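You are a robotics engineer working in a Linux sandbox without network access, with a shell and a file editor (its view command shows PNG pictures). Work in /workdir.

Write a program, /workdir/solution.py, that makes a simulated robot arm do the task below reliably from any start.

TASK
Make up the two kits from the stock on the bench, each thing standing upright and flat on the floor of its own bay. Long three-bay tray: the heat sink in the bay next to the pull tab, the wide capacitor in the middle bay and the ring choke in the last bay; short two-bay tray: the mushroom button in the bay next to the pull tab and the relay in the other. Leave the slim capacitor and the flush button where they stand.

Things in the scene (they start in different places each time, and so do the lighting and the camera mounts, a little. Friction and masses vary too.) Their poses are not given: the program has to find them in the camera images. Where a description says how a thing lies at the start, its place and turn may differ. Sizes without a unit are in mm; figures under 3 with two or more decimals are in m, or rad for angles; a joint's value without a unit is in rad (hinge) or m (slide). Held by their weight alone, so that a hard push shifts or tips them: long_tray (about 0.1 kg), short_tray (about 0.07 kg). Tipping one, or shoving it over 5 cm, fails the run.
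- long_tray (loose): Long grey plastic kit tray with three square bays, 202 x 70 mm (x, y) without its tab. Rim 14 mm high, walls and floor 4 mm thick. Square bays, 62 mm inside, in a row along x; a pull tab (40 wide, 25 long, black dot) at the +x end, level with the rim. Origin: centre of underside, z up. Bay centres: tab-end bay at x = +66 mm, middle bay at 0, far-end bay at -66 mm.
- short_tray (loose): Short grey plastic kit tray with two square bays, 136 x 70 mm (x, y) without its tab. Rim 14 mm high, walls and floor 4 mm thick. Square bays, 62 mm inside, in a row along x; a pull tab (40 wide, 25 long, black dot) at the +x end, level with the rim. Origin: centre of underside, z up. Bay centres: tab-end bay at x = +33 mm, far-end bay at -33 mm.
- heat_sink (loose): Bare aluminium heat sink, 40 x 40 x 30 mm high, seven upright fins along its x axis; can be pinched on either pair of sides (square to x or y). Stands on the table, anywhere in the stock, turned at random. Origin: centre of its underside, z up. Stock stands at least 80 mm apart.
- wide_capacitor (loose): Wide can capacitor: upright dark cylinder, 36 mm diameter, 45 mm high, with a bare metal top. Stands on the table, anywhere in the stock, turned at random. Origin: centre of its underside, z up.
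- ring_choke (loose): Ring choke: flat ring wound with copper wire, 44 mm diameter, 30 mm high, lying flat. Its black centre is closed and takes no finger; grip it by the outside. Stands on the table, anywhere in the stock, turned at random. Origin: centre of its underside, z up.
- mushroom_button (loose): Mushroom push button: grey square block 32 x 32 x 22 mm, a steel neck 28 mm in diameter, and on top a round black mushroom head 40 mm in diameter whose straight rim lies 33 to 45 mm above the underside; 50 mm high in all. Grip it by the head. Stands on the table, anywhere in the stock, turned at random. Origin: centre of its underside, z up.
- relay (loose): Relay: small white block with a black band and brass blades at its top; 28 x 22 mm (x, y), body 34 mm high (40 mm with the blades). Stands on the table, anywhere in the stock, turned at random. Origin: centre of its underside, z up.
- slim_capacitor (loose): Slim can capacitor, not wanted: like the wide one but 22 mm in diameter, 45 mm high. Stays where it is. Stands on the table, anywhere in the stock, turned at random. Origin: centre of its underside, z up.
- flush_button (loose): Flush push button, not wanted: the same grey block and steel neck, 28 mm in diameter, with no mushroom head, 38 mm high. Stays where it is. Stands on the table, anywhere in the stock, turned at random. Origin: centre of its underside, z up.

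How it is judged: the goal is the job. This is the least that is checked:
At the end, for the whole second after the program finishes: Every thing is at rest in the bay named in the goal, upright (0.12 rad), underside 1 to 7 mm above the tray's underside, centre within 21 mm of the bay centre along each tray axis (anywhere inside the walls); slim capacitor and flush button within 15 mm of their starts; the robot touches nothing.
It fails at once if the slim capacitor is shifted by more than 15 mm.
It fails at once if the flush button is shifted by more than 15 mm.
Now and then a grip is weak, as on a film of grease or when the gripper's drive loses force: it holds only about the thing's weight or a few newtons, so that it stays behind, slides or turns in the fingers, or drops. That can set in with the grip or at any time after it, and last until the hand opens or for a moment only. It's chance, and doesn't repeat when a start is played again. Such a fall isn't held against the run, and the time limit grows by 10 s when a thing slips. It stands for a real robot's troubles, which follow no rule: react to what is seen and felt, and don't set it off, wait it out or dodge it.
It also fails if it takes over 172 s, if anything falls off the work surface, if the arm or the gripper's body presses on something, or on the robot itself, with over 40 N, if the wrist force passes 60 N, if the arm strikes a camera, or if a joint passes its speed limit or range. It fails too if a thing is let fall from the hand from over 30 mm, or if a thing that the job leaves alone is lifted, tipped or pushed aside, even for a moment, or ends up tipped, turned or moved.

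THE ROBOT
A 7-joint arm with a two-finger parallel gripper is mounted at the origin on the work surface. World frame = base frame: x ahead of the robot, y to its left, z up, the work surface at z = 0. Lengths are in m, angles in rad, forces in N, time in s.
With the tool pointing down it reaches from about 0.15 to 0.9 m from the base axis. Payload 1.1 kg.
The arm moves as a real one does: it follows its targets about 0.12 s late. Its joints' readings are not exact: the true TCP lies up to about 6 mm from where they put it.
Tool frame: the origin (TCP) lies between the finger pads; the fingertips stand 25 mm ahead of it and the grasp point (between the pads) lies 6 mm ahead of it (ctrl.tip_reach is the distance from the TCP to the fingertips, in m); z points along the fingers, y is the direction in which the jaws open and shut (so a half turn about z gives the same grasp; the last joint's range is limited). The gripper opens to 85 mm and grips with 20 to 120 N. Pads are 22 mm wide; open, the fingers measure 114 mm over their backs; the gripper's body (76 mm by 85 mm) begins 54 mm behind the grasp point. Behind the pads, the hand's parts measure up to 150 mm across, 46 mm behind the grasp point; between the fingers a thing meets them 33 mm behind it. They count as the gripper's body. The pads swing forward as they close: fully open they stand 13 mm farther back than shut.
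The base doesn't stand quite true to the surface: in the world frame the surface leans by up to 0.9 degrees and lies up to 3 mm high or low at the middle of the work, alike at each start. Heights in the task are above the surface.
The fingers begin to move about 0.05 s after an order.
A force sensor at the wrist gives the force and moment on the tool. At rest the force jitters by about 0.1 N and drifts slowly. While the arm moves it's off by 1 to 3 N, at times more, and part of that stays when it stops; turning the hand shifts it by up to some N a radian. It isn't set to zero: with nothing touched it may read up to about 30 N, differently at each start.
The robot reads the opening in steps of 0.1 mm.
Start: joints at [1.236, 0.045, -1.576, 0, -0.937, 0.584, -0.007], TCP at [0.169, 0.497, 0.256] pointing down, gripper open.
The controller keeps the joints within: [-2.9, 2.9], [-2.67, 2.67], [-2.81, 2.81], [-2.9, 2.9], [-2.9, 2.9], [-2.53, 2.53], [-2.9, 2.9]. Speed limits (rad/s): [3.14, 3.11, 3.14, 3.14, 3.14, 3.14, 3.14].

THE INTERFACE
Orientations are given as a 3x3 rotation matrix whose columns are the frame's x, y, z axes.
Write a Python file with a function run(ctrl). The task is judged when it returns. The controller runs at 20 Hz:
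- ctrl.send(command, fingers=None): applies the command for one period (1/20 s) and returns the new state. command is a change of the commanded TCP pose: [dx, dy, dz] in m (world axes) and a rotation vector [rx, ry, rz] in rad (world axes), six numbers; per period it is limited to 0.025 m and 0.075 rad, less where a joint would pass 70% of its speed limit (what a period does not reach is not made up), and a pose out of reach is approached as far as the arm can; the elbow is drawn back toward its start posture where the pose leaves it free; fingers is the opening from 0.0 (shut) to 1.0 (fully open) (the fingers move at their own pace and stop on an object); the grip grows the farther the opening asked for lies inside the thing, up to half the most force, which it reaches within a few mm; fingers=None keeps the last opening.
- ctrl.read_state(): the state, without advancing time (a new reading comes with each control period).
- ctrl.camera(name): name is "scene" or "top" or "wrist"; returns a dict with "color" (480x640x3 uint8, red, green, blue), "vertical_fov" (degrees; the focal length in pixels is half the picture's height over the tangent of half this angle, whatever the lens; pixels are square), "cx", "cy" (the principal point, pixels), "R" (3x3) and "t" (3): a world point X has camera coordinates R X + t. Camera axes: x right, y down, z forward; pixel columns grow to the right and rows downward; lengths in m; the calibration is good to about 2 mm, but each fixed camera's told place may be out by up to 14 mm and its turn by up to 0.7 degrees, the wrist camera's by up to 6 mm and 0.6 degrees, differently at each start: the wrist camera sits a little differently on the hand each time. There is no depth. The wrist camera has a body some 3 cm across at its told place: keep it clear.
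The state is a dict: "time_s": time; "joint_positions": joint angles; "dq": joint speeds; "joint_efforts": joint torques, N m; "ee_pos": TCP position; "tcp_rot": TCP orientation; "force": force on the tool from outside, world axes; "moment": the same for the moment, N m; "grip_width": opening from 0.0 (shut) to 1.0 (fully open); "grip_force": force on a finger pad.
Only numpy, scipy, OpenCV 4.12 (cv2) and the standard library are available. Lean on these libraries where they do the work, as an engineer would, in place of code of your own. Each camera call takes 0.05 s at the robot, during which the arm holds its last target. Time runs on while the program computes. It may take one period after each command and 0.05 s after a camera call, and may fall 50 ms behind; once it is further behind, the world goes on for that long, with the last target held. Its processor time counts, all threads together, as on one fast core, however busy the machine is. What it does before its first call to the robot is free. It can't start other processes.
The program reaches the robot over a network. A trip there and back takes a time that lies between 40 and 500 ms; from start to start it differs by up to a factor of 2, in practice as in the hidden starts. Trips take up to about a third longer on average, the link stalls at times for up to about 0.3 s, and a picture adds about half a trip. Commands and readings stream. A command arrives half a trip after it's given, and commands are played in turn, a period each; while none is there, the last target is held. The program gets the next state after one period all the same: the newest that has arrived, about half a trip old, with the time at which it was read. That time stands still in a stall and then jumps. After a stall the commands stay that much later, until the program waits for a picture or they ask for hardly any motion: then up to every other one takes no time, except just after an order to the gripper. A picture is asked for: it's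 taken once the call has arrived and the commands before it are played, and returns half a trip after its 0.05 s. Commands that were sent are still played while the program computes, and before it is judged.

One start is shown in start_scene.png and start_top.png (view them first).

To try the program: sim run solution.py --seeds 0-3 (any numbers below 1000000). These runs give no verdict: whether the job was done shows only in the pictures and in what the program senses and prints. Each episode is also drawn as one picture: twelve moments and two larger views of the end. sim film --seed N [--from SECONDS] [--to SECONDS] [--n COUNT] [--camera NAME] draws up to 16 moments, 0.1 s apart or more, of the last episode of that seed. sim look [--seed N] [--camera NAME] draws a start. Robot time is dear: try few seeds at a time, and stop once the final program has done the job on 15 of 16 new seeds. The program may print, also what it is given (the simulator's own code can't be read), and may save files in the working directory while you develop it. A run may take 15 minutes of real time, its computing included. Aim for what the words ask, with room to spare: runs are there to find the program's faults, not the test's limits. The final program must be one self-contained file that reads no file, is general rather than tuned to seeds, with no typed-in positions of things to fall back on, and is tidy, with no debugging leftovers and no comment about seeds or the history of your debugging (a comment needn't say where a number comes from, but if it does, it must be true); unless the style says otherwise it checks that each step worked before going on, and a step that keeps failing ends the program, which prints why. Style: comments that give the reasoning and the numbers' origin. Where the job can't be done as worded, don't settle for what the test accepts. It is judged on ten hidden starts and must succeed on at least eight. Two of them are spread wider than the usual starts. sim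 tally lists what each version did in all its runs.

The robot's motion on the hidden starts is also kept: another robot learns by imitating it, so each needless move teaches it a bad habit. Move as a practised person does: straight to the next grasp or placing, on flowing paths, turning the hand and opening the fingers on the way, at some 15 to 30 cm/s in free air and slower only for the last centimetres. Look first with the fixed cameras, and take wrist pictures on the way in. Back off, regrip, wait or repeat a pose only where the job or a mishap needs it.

View /workdir/start_scene.png

View /workdir/start_top.png

```bash
cd /workdir; ls -la; sim --help; sim run --help; sim look --help; sim film --help; nproc; python3 -V
```

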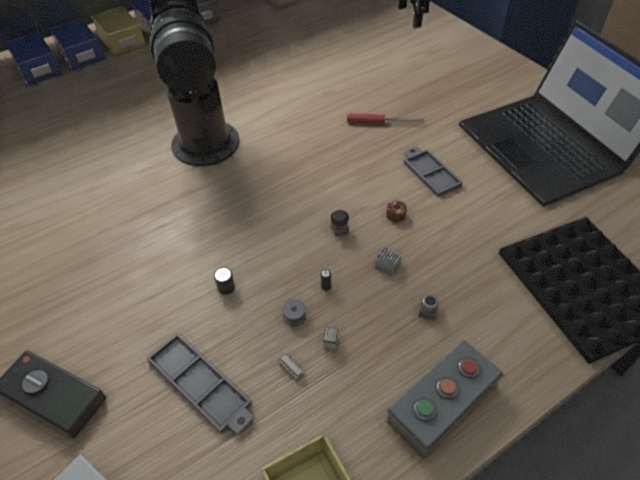

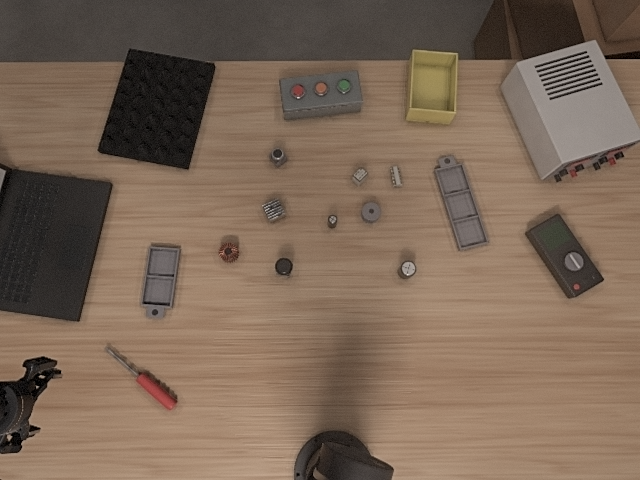

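```text
total 824
drwxr-xr-x  3 agent agent   4096 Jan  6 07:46 .
drwxr-xr-x 23 root  root    4096 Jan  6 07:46 ..
drwxr-xr-x  2 agent agent   4096 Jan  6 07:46 pics
-rw-r--r--  1 agent agent 423120 Jan  1  1970 start_scene.png
-rw-r--r--  1 agent agent 403893 Jan  1  1970 start_top.png
usage: sim [-h] {run,look,film,tally} ...

positional arguments:
  {run,look,film,tally}

options:
  -h, --help            show this help message and exit
usage: sim run [-h] [--seeds SEEDS] [--film] program

positional arguments:
  program

options:
  -h, --help     show this help message and exit
  --seeds SEEDS
  --film
usage: sim look [-h] [--seed SEED] [--camera CAMERA]

options:
  -h, --help       show this help message and exit
  --seed SEED
  --camera CAMERA
usage: sim film [-h] [--seed SEED] [--from START] [--to STOP] [--n N]
                [--camera CAMERA]

options:
  -h, --help       show this help message and exit
  --seed SEED
  --from START
  --to STOP
  --n N
  --camera CAMERA
4
Python 3.13.15
```

```bash
cd /workdir; for s in 0 1 2 3 4 5; do sim look --seed $s --camera top; done; sim look --seed 0 --camera wrist; sim look --seed 0; ls pics; sim tally
```

```text
picture: /workdir/pics/look_1.png
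picture: /workdir/pics/look_2.png
picture: /workdir/pics/look_3.png
picture: /workdir/pics/look_4.png
picture: /workdir/pics/look_5.png
picture: /workdir/pics/look_6.png
picture: /workdir/pics/look_7.png
picture: /workdir/pics/look_8.png
look_1.png
look_2.png
look_3.png
look_4.png
look_5.png
look_6.png
look_7.png
look_8.png
no runs yet
```

```bash
cd /workdir; python3 -c "
import cv2,numpy as np
im=[cv2.imread(f'pics/look_{i}.png') for i in range(1,9)]
print([i.shape for i in im])
cv2.imwrite('m.png',np.vstack([np.hstack(im[0:3]),np.hstack(im[3:6])]))
"
```

View /workdir/m.png

View /workdir/pics/look_7.png

```text
[(480, 640, 3), (480, 640, 3), (480, 640, 3), (480, 640, 3), (480, 640, 3), (480, 640, 3), (480, 640, 3), (480, 640, 3)]
```

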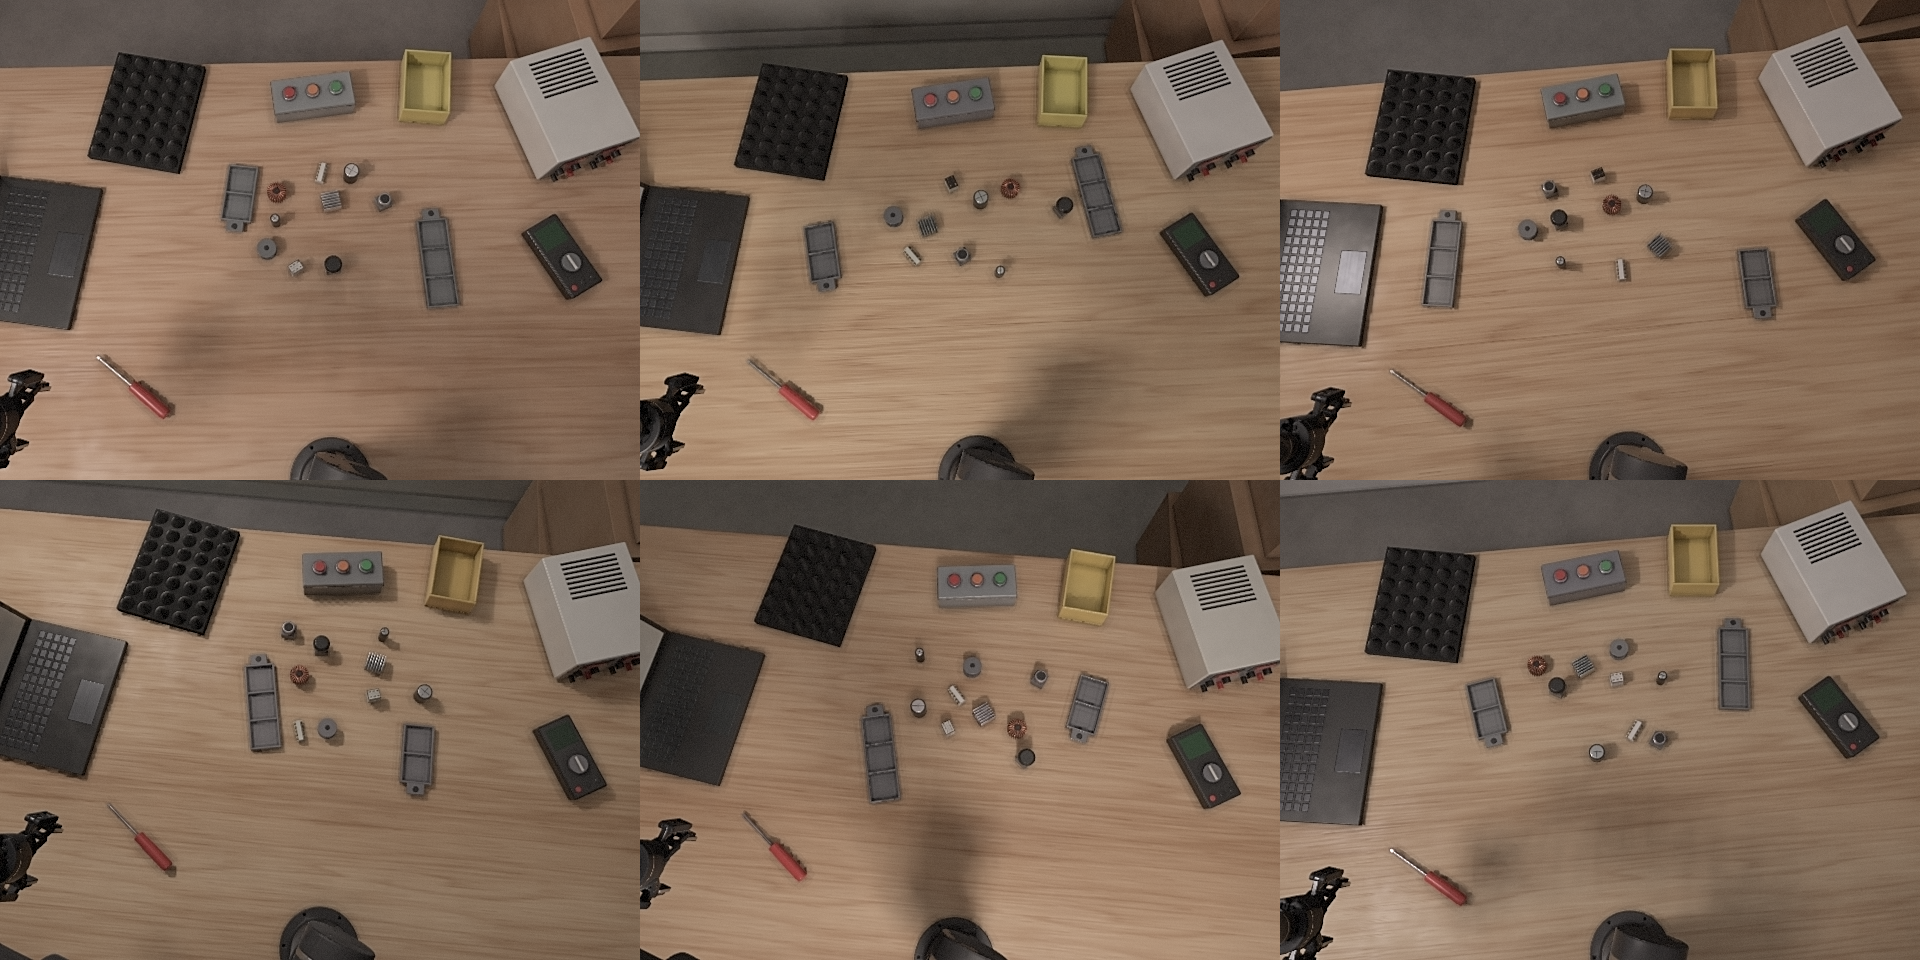

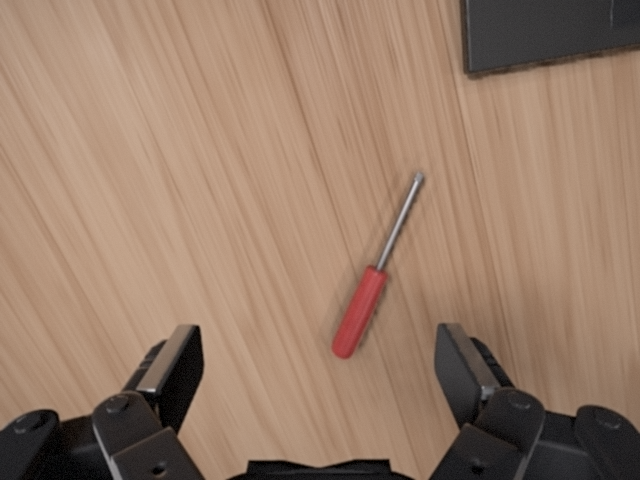

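```bash
cd /workdir; mkdir -p data; cat > probe.py <<'E'
import numpy as np, pickle, time, cv2
from scipy.spatial.transform import Rotation as Rot
def run(ctrl):
    np.set_printoptions(precision=4,suppress=True)
    D={'pics':[], 'log':[]}
    print([a for a in dir(ctrl) if not a.startswith('_')], ctrl.tip_reach)
    s=ctrl.read_state(); print(s)
    def pic(n):
        t0=ctrl.read_state()['time_s']
        c=ctrl.camera(n); s=ctrl.read_state(); D['pics'].append((n,c,s))
        print(n,t0,s['time_s'],{k:v for k,v in c.items() if k!='color'}, -c['R'].T@c['t'],s['ee_pos'])
    for n in('top','scene','wrist'): pic(n)
    P=np.array(s['ee_pos']);R=np.array(s['tcp_rot'])
    def go(p,yaw,T,f=None):
        nonlocal P,R
        R1=Rot.from_euler('z',yaw).as_matrix()@np.diag([1,-1,-1.])
        if np.trace(R1.T@R)<1: R1=R1@np.diag([-1,-1,1.])
        rv=Rot.from_matrix(R1@R.T).as_rotvec(); d=np.array(p)-P
        n=int(T*20); u=np.linspace(0,1,n+1); u=u*u*(3-2*u)
        for du in np.diff(u):
            P=P+d*du
            s=ctrl.send(np.r_[d*du,rv*du],f); D['log'].append((P.copy(),s))
        R=R1
        for i in range(12):
            s=ctrl.send(np.zeros(6),f); D['log'].append((P.copy(),s))
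        print('at',P,s['ee_pos'],s['joint_positions'],s['force'])
    go([.45,.1,.25],0,2.5); pic('wrist')
    go([.5,0,.16],0,1,.7); pic('wrist')
    go([.5,-.1,.11],0.5,1,.4); pic('wrist')
    pickle.dump(D,open('data/probe_%d.pkl'%int(time.time()*1000),'wb'))
E
sim run probe.py --seeds 0; ls data
```

```text
seed 0: ran (9.39 s)
  peaks (forces smoothed over 0.04 s; joint_speed as a share of its limit): {'wrist_N': 0.76, 'joint_speed': 0.31}
  printed:
    ['IKError', 'camera', 'read_state', 'send', 'tip_reach'] 0.025
    {'time_s': 0.0, 'joint_positions': array([ 1.2365,  0.0452, -1.5765,  0.0001, -0.9369,  0.5844, -0.0075]), 'dq': array([-0.0035, -0.0015, -0.003 ,  0.0003,  0.0017,  0.0049,  0.0005]), 'joint_efforts': array([ -0.1726, -22.8642,  21.4293,  -0.7117,   1.5611,  -0.0178,
             0.0065]), 'ee_pos': array([0.1684, 0.4969, 0.2556]), 'tcp_rot': array([[ 0.321 ,  0.9471, -0.0006],
           [ 0.9471, -0.321 , -0.0013],
           [-0.0014, -0.0001, -1.    ]]), 'force': array([  3.62  ,   6.9621, -11.6618]), 'moment': array([ 0.1668, -0.2189, -0.0822]), 'grip_force': 0.0, 'grip_width': 1.0003278688524588}
    top 0.0 0.2167 {'vertical_fov': 50.237868931346924, 'cx': 313.7091750162658, 'cy': 241.7581762313935, 'R': array([[-0.0297, -0.9995, -0.005 ],
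           [-0.9755,  0.0301, -0.218 ],
           [ 0.218 , -0.0016, -0.9759]]), 't': array([0.0399, 0.5047, 1.0684])} [0.2606 0.0264 1.1529] [0.1684 0.4968 0.2556]
    scene 0.2167 0.5083 {'vertical_fov': 46.90909400120732, 'cx': 323.6296619046991, 'cy': 243.12694476910718, 'R': array([[ 0.555 ,  0.8318,  0.003 ],
           [ 0.6558, -0.4353, -0.6168],
           [-0.5117,  0.3444, -0.7871]]), 't': array([-0.3073, -0.279 ,  1.4081])} [ 1.0741 -0.3507  0.9371] [0.1684 0.4968 0.2556]
    wrist 0.5083 0.8083 {'vertical_fov': 61.894621233859894, 'cx': 322.4858641996944, 'cy': 236.35084656407108, 'R': array([[ 0.9477, -0.3193,  0.0014],
           [-0.3032, -0.8984,  0.3179],
           [-0.1003, -0.3016, -0.9481]]), 't': array([-0.0044,  0.456 ,  0.5473])} [0.1973 0.5733 0.374 ] [0.1684 0.4968 0.2556]
    at [0.45 0.1  0.25] [0.4499 0.1007 0.2507] [ 0.2116 -0.1047 -1.7263  0.0001 -0.9834  0.5352  0.2111] [  5.2789   5.2792 -11.9103]
    wrist 3.9083 4.2083 {'vertical_fov': 61.894621233859894, 'cx': 322.4858641996944, 'cy': 236.35084656407108, 'R': array([[ 0.0023, -1.    ,  0.0011],
           [-0.949 , -0.0018,  0.3153],
           [-0.3153, -0.0018, -0.949 ]]), 't': array([0.0963, 0.388 , 0.5182])} [0.5314 0.0979 0.3693] [0.45   0.1007 0.2507]
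    at [ 0.5  -0.    0.16] [0.5001 0.0003 0.1606] [-0.0069  0.054  -1.767  -0.0005 -0.8774  0.4419 -0.0072] [  5.3633   5.2815 -11.7463]
    wrist 5.8083 6.1083 {'vertical_fov': 61.894621233859894, 'cx': 322.4858641996944, 'cy': 236.35084656407108, 'R': array([[ 0.0022, -1.    ,  0.0019],
           [-0.949 , -0.0014,  0.3153],
           [-0.3153, -0.0025, -0.949 ]]), 't': array([-0.0042,  0.4638,  0.4484])} [ 0.5816 -0.0025  0.2793] [0.5002 0.0003 0.1607]
    at [ 0.5  -0.1   0.11] [ 0.5001 -0.1     0.1109] [-0.2048  0.1296 -1.7975 -0.0005 -0.8244  0.3885 -0.7053] [  5.0414   6.3053 -11.7475]
    wrist 7.7083 8.0083 {'vertical_fov': 61.894621233859894, 'cx': 322.4858641996944, 'cy': 236.35084656407108, 'R': array([[ 0.4816, -0.8764,  0.0024],
           [-0.8319, -0.4563,  0.3158],
           [-0.2757, -0.154 , -0.9488]]), 't': array([-0.3318,  0.3753,  0.3658])} [ 0.5728 -0.0632  0.2293] [ 0.5001 -0.0997  0.1107]
seed 0 drawn, picture: /workdir/pics/film_1_0.png
1 run
probe_1799221702126.pkl
```

```bash
cd /workdir; python3 -c "
import cv2,numpy as np,pickle,glob
np.set_printoptions(precision=4,suppress=True,linewidth=200)
D=pickle.load(open(glob.glob('data/probe*')[0],'rb'))
im=[p[1]['color'][...,::-1] for p in D['pics']]
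cv2.imwrite('m.png',np.vstack([np.hstack(im[0:3]),np.hstack(im[3:6])]))
for n,c,s in D['pics'][2:]:
  C=-c['R'].T@c['t']; print(s['tcp_rot'].T@(C-s['ee_pos']), (s['tcp_rot'].T@c['R'].T).ravel())
for P,s in D['log'][:100]: print(round(s['time_s'],3),P,s['ee_pos'],s['force'],round(s['grip_width'],3))
"
```

View /workdir/m.png

View /workdir/pics/film_1_0.png

```text
[ 0.0815  0.0028 -0.1185] [ 0.0018 -0.9486 -0.3165  1.      0.0012  0.002  -0.0015 -0.3165  0.9486]
[ 0.0815  0.0028 -0.1185] [ 0.0018 -0.9486 -0.3164  1.      0.0012  0.0019 -0.0015 -0.3164  0.9486]
[ 0.0815  0.0028 -0.1185] [ 0.0018 -0.9486 -0.3165  1.      0.0013  0.002  -0.0015 -0.3165  0.9486]
[ 0.0814  0.0029 -0.1186] [ 0.002  -0.9485 -0.3168  1.      0.0013  0.0026 -0.002  -0.3168  0.9485]
0.858 [0.1687 0.4964 0.2556] [0.1684 0.4968 0.2556] [  3.6149   6.8688 -11.6447] 1.0
0.908 [0.1697 0.495  0.2556] [0.1684 0.4968 0.2556] [  3.6531   6.9398 -11.6514] 1.0
0.958 [0.1713 0.4927 0.2555] [0.1684 0.4968 0.2556] [  3.5685   6.9852 -11.5998] 1.0
1.008 [0.1735 0.4896 0.2555] [0.1684 0.4968 0.2556] [  3.6427   6.9624 -11.7285] 1.0
1.058 [0.1763 0.4857 0.2554] [0.1684 0.4968 0.2556] [  3.5641   6.9393 -11.7157] 1.0
1.108 [0.1796 0.4811 0.2554] [0.1684 0.4968 0.2556] [  3.3871   7.0954 -11.7219] 1.0
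1.158 [0.1834 0.4757 0.2553] [0.169  0.4965 0.2557] [  3.4537   7.388  -11.656 ] 1.0
1.208 [0.1877 0.4696 0.2552] [0.1703 0.4952 0.2558] [  3.6817   7.9088 -11.7744] 1.0
1.258 [0.1925 0.4629 0.2551] [0.1722 0.4927 0.2558] [  3.1503   7.4816 -11.6783] 1.0
1.308 [0.1977 0.4556 0.255 ] [0.1747 0.489  0.2557] [  2.5137   7.6498 -11.9652] 1.0
1.358 [0.2033 0.4477 0.2549] [0.1778 0.4844 0.2557] [  3.3182   8.2437 -12.2916] 1.0
1.408 [0.2093 0.4392 0.2548] [0.1814 0.4792 0.2558] [  3.3096   7.9727 -12.1016] 1.0
1.458 [0.2156 0.4303 0.2547] [0.1856 0.4733 0.2558] [  3.5552   7.1228 -12.1282] 1.0
1.508 [0.2223 0.4209 0.2545] [0.1902 0.4668 0.2558] [  4.0205   7.5763 -12.0106] 1.0
1.558 [0.2292 0.4111 0.2544] [0.1953 0.4597 0.2558] [  3.0649   7.648  -11.5381] 1.0
1.608 [0.2364 0.4009 0.2542] [0.2007 0.4521 0.2558] [  3.7227   8.1369 -11.2485] 1.0
1.658 [0.2439 0.3904 0.2541] [0.2065 0.4439 0.2557] [  4.035    7.214  -11.3116] 1.0
1.708 [0.2516 0.3796 0.2539] [0.2127 0.4353 0.2556] [  4.2315   7.4303 -11.8716] 1.0
1.758 [0.2595 0.3685 0.2538] [0.2191 0.4262 0.2555] [  3.66     7.5721 -12.3892] 1.0
1.808 [0.2675 0.3572 0.2536] [0.2259 0.4166 0.2554] [  3.6553   7.4909 -12.299 ] 1.0
1.858 [0.2757 0.3456 0.2535] [0.2329 0.4067 0.2553] [  4.7366   6.3255 -11.8917] 1.0
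1.908 [0.284  0.334  0.2533] [0.2402 0.3964 0.2552] [  4.4681   6.6709 -11.5586] 1.0
1.958 [0.2923 0.3222 0.2531] [0.2478 0.3858 0.255 ] [  4.881    6.2222 -11.8711] 1.0
2.008 [0.3008 0.3103 0.253 ] [0.2555 0.3748 0.2549] [  4.6541   6.4849 -11.6618] 1.0
2.058 [0.3092 0.2984 0.2528] [0.2634 0.3637 0.2548] [  4.4756   6.8657 -11.5878] 1.0
2.108 [0.3176 0.2865 0.2526] [0.2715 0.3523 0.2546] [  4.397    7.0042 -11.5272] 1.0
2.158 [0.3261 0.2747 0.2525] [0.2797 0.3407 0.2545] [  3.8743   6.8354 -12.1044] 1.0
2.208 [0.3344 0.2629 0.2523] [0.288  0.329  0.2543] [  3.2636   6.4836 -11.5998] 1.0
2.258 [0.3427 0.2512 0.2521] [0.2963 0.3172 0.2542] [  5.0333   7.0026 -10.9953] 1.0
2.308 [0.3509 0.2397 0.252 ] [0.3047 0.3054 0.254 ] [  4.5401   7.2776 -10.7475] 1.0
2.358 [0.3589 0.2284 0.2518] [0.3131 0.2935 0.2538] [  4.2852   6.6688 -12.0283] 1.0
2.408 [0.3668 0.2173 0.2517] [0.3215 0.2816 0.2537] [  5.3847   6.3632 -11.9283] 1.0
2.458 [0.3745 0.2064 0.2515] [0.3299 0.2698 0.2535] [  4.6054   6.3872 -12.1668] 1.0
2.508 [0.3819 0.1959 0.2514] [0.3381 0.2581 0.2533] [  4.2064   5.5558 -12.4119] 1.0
2.558 [0.3892 0.1857 0.2512] [0.3463 0.2465 0.2532] [  4.9084   6.1536 -11.2722] 1.0
2.608 [0.3961 0.1759 0.2511] [0.3543 0.235  0.2531] [  5.1008   5.8869 -11.8844] 1.0
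2.658 [0.4028 0.1665 0.2509] [0.3617 0.2234 0.2531] [  5.3769   6.0844 -11.7002] 1.0
2.708 [0.4091 0.1576 0.2508] [0.3685 0.212  0.2529] [  5.0888   6.5189 -12.1254] 1.0
2.758 [0.4151 0.1492 0.2507] [0.3749 0.2007 0.2522] [  5.9201   6.7851 -12.6453] 1.0
2.808 [0.4207 0.1413 0.2506] [0.3814 0.19   0.2515] [  5.2064   5.5186 -12.1983] 1.0
2.858 [0.4259 0.1339 0.2505] [0.3885 0.1801 0.2512] [  5.1965   5.1735 -11.5932] 1.0
2.908 [0.4307 0.1272 0.2504] [0.3955 0.1706 0.2511] [  5.6794   5.1483 -11.9402] 1.0
2.958 [0.435  0.1212 0.2503] [0.4022 0.1616 0.251 ] [  5.06     5.5477 -11.2551] 1.0
3.008 [0.4388 0.1158 0.2502] [0.4086 0.1531 0.2509] [  4.3324   4.3947 -11.5724] 1.0
3.058 [0.4421 0.1111 0.2502] [0.4145 0.1449 0.2508] [  5.7189   5.4501 -10.9539] 1.0
3.108 [0.4449 0.1072 0.2501] [0.4199 0.1373 0.2507] [  6.0275   5.9729 -11.8324] 1.0
3.158 [0.4471 0.1041 0.2501] [0.4248 0.1303 0.2506] [  5.1123   5.1527 -12.1556] 1.0
3.208 [0.4487 0.1019 0.25  ] [0.4294 0.1238 0.2505] [  5.1718   4.6889 -11.7207] 1.0
3.258 [0.4497 0.1005 0.25  ] [0.4334 0.1181 0.2504] [  5.7698   5.1794 -11.6454] 1.0
3.308 [0.45 0.1  0.25] [0.4373 0.1132 0.2505] [  5.8255   4.4659 -11.9516] 1.0
3.358 [0.45 0.1  0.25] [0.4409 0.1091 0.2506] [  5.3764   4.4125 -11.9296] 1.0
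3.408 [0.45 0.1  0.25] [0.444  0.1059 0.2506] [  5.0354   4.8241 -11.521 ] 1.0
3.458 [0.45 0.1  0.25] [0.4463 0.1034 0.2506] [  5.4832   5.1129 -11.5207] 1.0
3.508 [0.45 0.1  0.25] [0.448  0.1017 0.2506] [  5.6699   5.184  -11.994 ] 1.0
3.558 [0.45 0.1  0.25] [0.4489 0.1009 0.2505] [  5.5036   4.8285 -11.8672] 1.0
3.608 [0.45 0.1  0.25] [0.4493 0.1006 0.2505] [  5.2343   5.2584 -12.0771] 1.0
3.658 [0.45 0.1  0.25] [0.4495 0.1006 0.2505] [  5.1917   5.2484 -11.9364] 1.0
3.708 [0.45 0.1  0.25] [0.4496 0.1006 0.2506] [  5.1912   5.1744 -11.9269] 1.0
3.758 [0.45 0.1  0.25] [0.4497 0.1006 0.2506] [  5.2212   5.2425 -11.8419] 1.0
3.808 [0.45 0.1  0.25] [0.4498 0.1006 0.2507] [  5.1899   5.1987 -11.9961] 1.0
3.858 [0.45 0.1  0.25] [0.4499 0.1007 0.2507] [  5.211    5.1893 -11.8075] 1.0
3.908 [0.45 0.1  0.25] [0.4499 0.1007 0.2507] [  5.2789   5.2792 -11.9103] 1.0
4.258 [0.4504 0.0993 0.2493] [0.45   0.1007 0.2507] [  5.3041   5.1616 -11.8279] 1.0
4.308 [0.4514 0.0972 0.2475] [0.4501 0.1006 0.2507] [  5.2617   5.2474 -12.0014] 1.0
4.358 [0.453  0.0939 0.2445] [0.4501 0.1006 0.2507] [  5.2197   5.2715 -11.9394] 1.0
4.408 [0.4552 0.0896 0.2406] [0.4501 0.1005 0.2507] [  5.2059   5.3314 -11.8459] 1.0
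4.458 [0.4578 0.0844 0.2359] [0.4502 0.1004 0.2506] [  5.2177   5.4302 -11.9933] 0.961
4.508 [0.4608 0.0784 0.2306] [0.4505 0.0999 0.2504] [  5.1268   5.4946 -11.7821] 0.884
4.558 [0.4641 0.0718 0.2246] [0.4514 0.0985 0.2498] [  5.245    6.0443 -11.7989] 0.803
4.608 [0.4676 0.0648 0.2183] [0.4531 0.096  0.2487] [  4.952    5.8019 -11.1984] 0.72
4.658 [0.4713 0.0575 0.2117] [0.456  0.0925 0.2461] [  5.5773   5.2788 -11.1632] 0.7
4.708 [0.475 0.05  0.205] [0.4587 0.0878 0.2419] [  5.1412   5.1174 -10.8219] 0.7
4.758 [0.4787 0.0425 0.1983] [0.4611 0.0822 0.2364] [  5.0433   5.0155 -11.2344] 0.7
4.808 [0.4824 0.0352 0.1917] [0.4638 0.0757 0.23  ] [  5.0647   4.8472 -11.6578] 0.7
4.858 [0.4859 0.0282 0.1854] [0.4668 0.0687 0.2233] [  5.6223   4.7867 -11.7967] 0.7
4.908 [0.4892 0.0216 0.1794] [0.47   0.0614 0.2165] [  5.8169   5.0617 -11.5057] 0.7
4.958 [0.4922 0.0156 0.1741] [0.4735 0.054  0.2097] [  5.3925   5.1837 -11.3653] 0.7
5.008 [0.4948 0.0104 0.1694] [0.4772 0.0465 0.203 ] [  5.9396   4.7827 -11.6379] 0.7
5.058 [0.497  0.0061 0.1655] [0.4808 0.0391 0.1963] [  5.3726   4.5611 -12.1755] 0.7
5.108 [0.4986 0.0028 0.1625] [0.4843 0.0318 0.1898] [  4.6242   4.9717 -12.4047] 0.7
5.158 [0.4996 0.0007 0.1607] [0.4876 0.025  0.1836] [  4.5283   4.4341 -12.8753] 0.7
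5.208 [ 0.5  -0.    0.16] [0.4906 0.0188 0.1779] [  5.6312   4.2505 -12.239 ] 0.7
5.258 [ 0.5  -0.    0.16] [0.4933 0.0133 0.1727] [  5.6531   4.38   -11.7934] 0.7
5.308 [ 0.5  -0.    0.16] [0.4956 0.0086 0.1683] [  5.8417   4.3851 -12.5743] 0.7
5.358 [ 0.5  -0.    0.16] [0.4974 0.0048 0.1648] [  5.4772   4.9357 -11.8099] 0.7
5.408 [ 0.5  -0.    0.16] [0.4986 0.0023 0.1624] [  5.3206   5.113  -12.4851] 0.7
5.458 [ 0.5  -0.    0.16] [0.4994 0.0008 0.1611] [  5.2748   4.6389 -11.9224] 0.7
5.508 [ 0.5  -0.    0.16] [0.4997 0.0003 0.1606] [  5.3327   4.8634 -11.8227] 0.7
5.558 [ 0.5  -0.    0.16] [0.4999 0.0003 0.1606] [  5.4741   5.2441 -11.5262] 0.7
5.608 [ 0.5  -0.    0.16] [0.5    0.0003 0.1606] [  5.3864   5.23   -11.5852] 0.7
5.658 [ 0.5  -0.    0.16] [0.5001 0.0003 0.1607] [  5.4112   5.187  -11.6529] 0.7
5.708 [ 0.5  -0.    0.16] [0.5001 0.0003 0.1606] [  5.3659   5.1032 -11.6311] 0.7
5.758 [ 0.5  -0.    0.16] [0.5001 0.0003 0.1606] [  5.3627   5.1309 -11.7127] 0.7
5.808 [ 0.5  -0.    0.16] [0.5001 0.0003 0.1606] [  5.3633   5.2815 -11.7463] 0.7
6.158 [ 0.5    -0.0007  0.1596] [0.5002 0.0003 0.1607] [  5.3349   5.1939 -11.7158] 0.7
6.208 [ 0.5    -0.0028  0.1586] [0.5002 0.0003 0.1606] [  5.2962   5.1668 -11.7497] 0.7
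6.258 [ 0.5    -0.0061  0.157 ] [0.5002 0.0003 0.1607] [  5.3213   5.1944 -11.7283] 0.7
6.308 [ 0.5    -0.0104  0.1548] [0.5002 0.0003 0.1606] [  5.2705   5.1657 -11.7692] 0.7
6.358 [ 0.5    -0.0156  0.1522] [0.5002 0.0003 0.1606] [  5.3201   5.3518 -11.9293] 0.659
6.408 [ 0.5    -0.0216  0.1492] [ 0.5003 -0.0002  0.1606] [  5.2995   5.5203 -11.7583] 0.574
```

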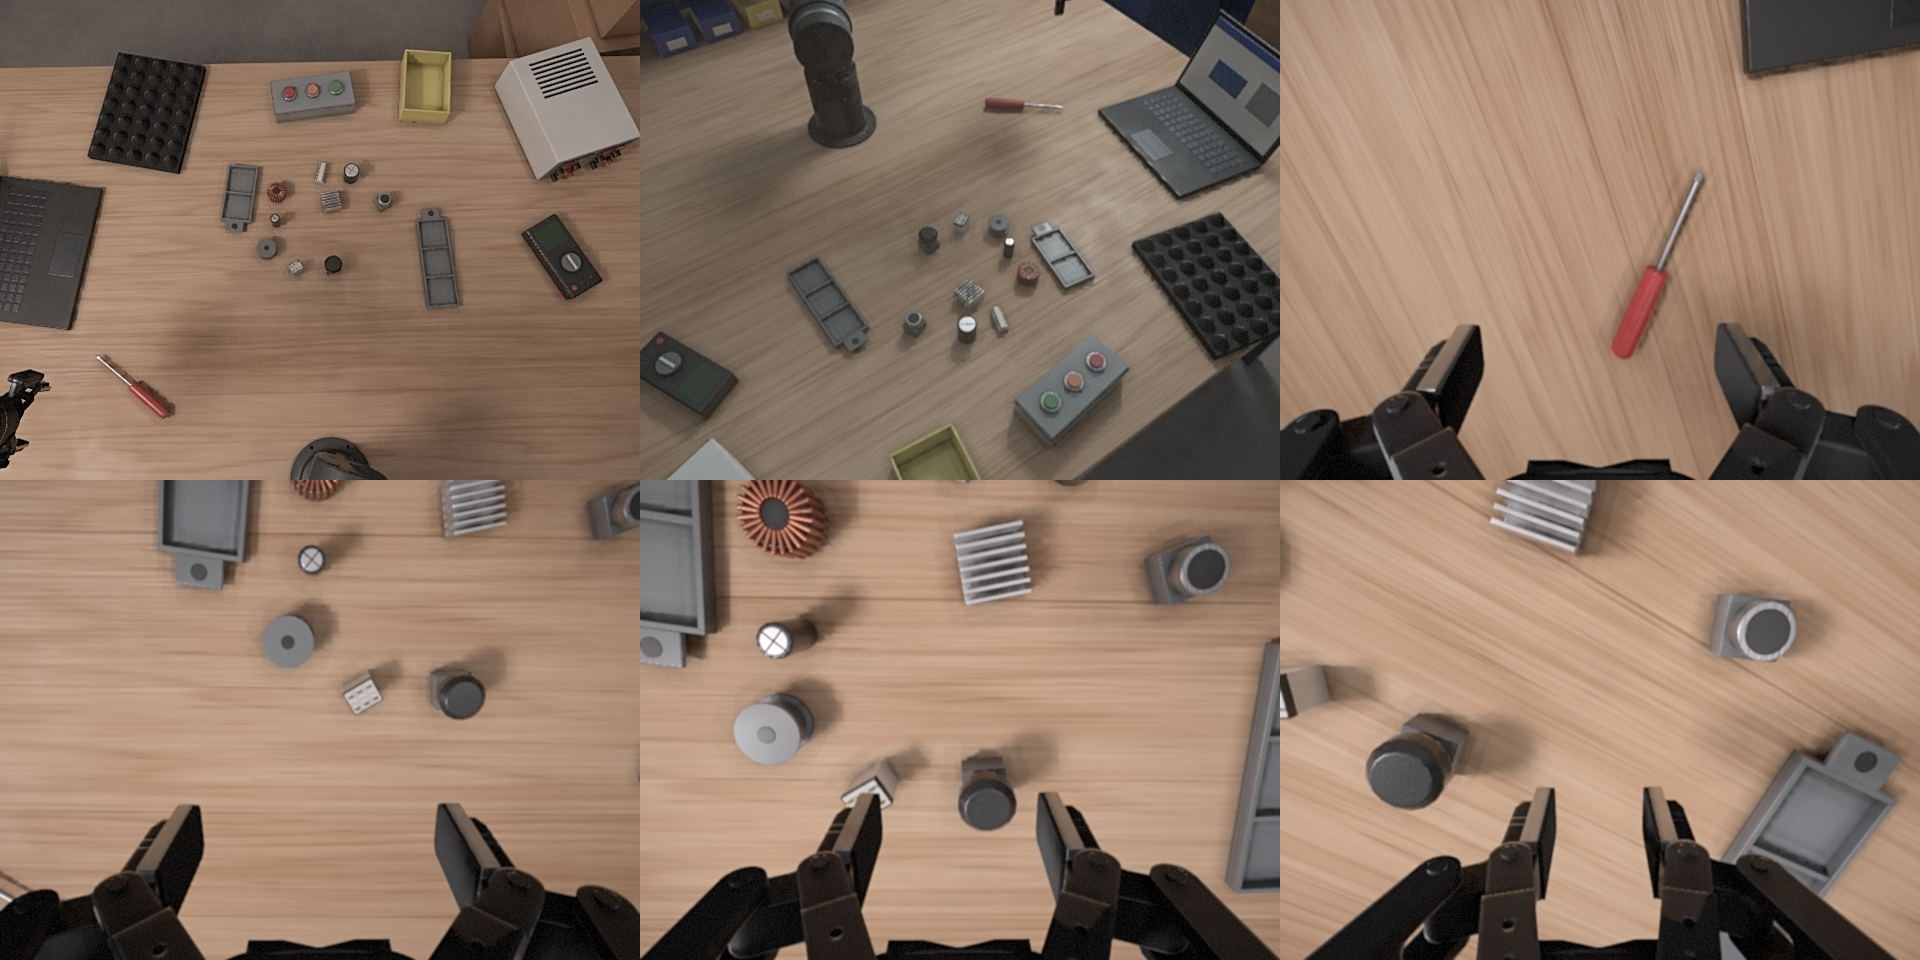

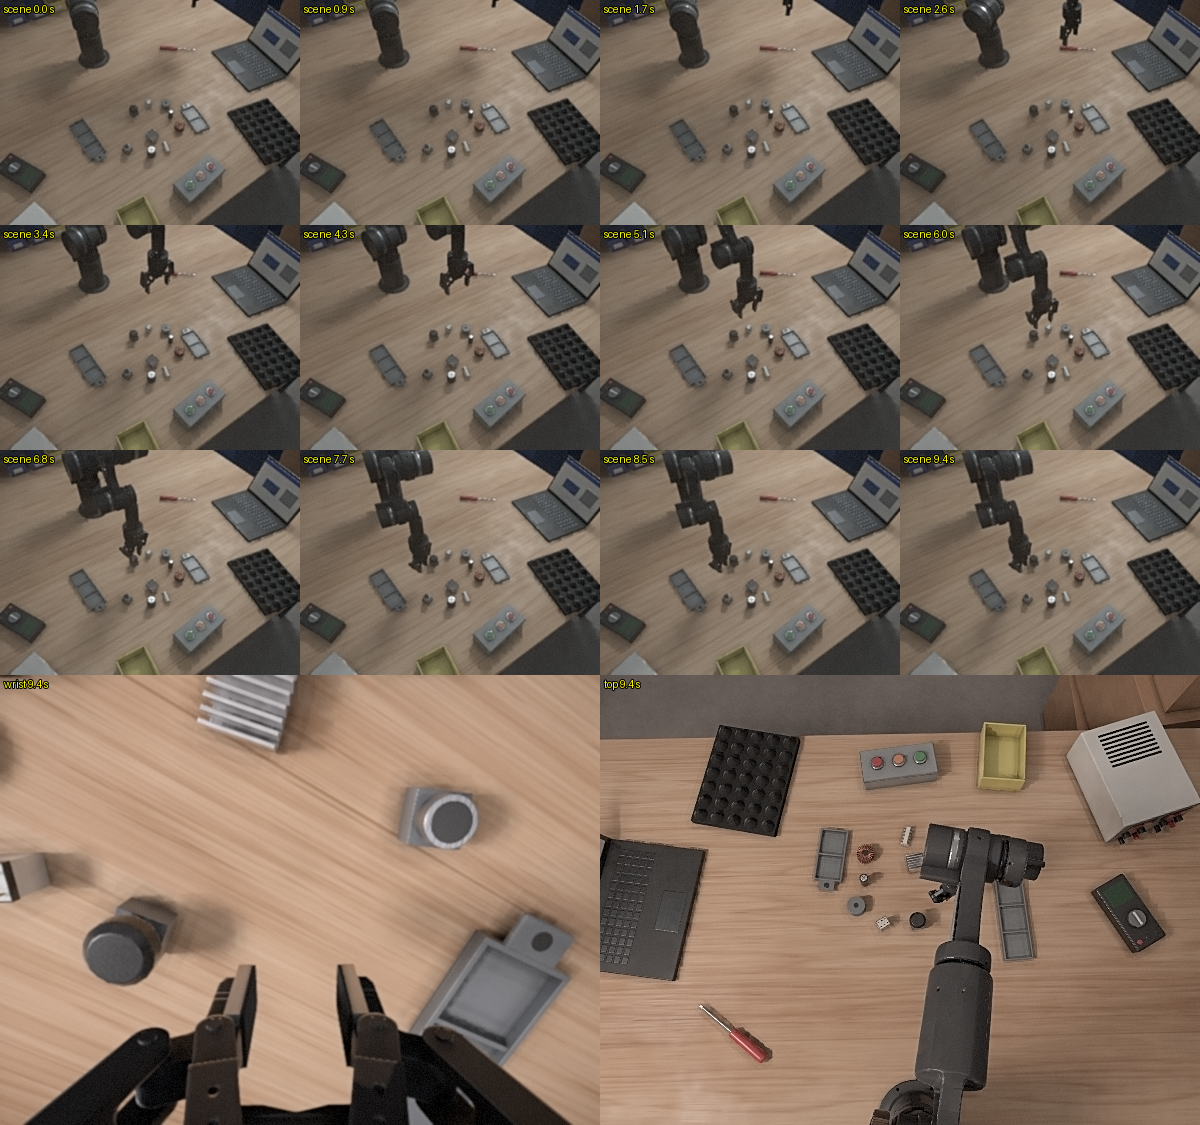

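```bash
cd /workdir; mkdir -p looks; time (for s in $(seq 0 39); do for c in top scene; do f=$(sim look --seed $s --camera $c | awk '{print $2}'); mv $f looks/${c}_$s.png; done; done); for s in $(seq 0 11); do f=$(sim look --seed $s --camera wrist | awk '{print $2}'); mv $f looks/wrist_$s.png; done
python3 -c "
import cv2,numpy as np
im=[cv2.resize(cv2.imread(f'looks/top_{i}.png')[110:340,140:520],None,fx=1.3,fy=1.3,interpolation=cv2.INTER_CUBIC) for i in range(6,26)]
cv2.imwrite('m.png',np.vstack([np.hstack(im[i:i+4]) for i in range(0,20,4)]))
im=[cv2.resize(cv2.imread(f'looks/scene_{i}.png')[120:450,120:520],None,fx=1.2,fy=1.2,interpolation=cv2.INTER_CUBIC) for i in range(6,22)]
cv2.imwrite('m2.png',np.vstack([np.hstack(im[i:i+4]) for i in range(0,16,4)]))
"
```

View /workdir/m.png

View /workdir/m2.png

```text

real	1m38.838s
user	0m2.584s
sys	0m0.730s
```

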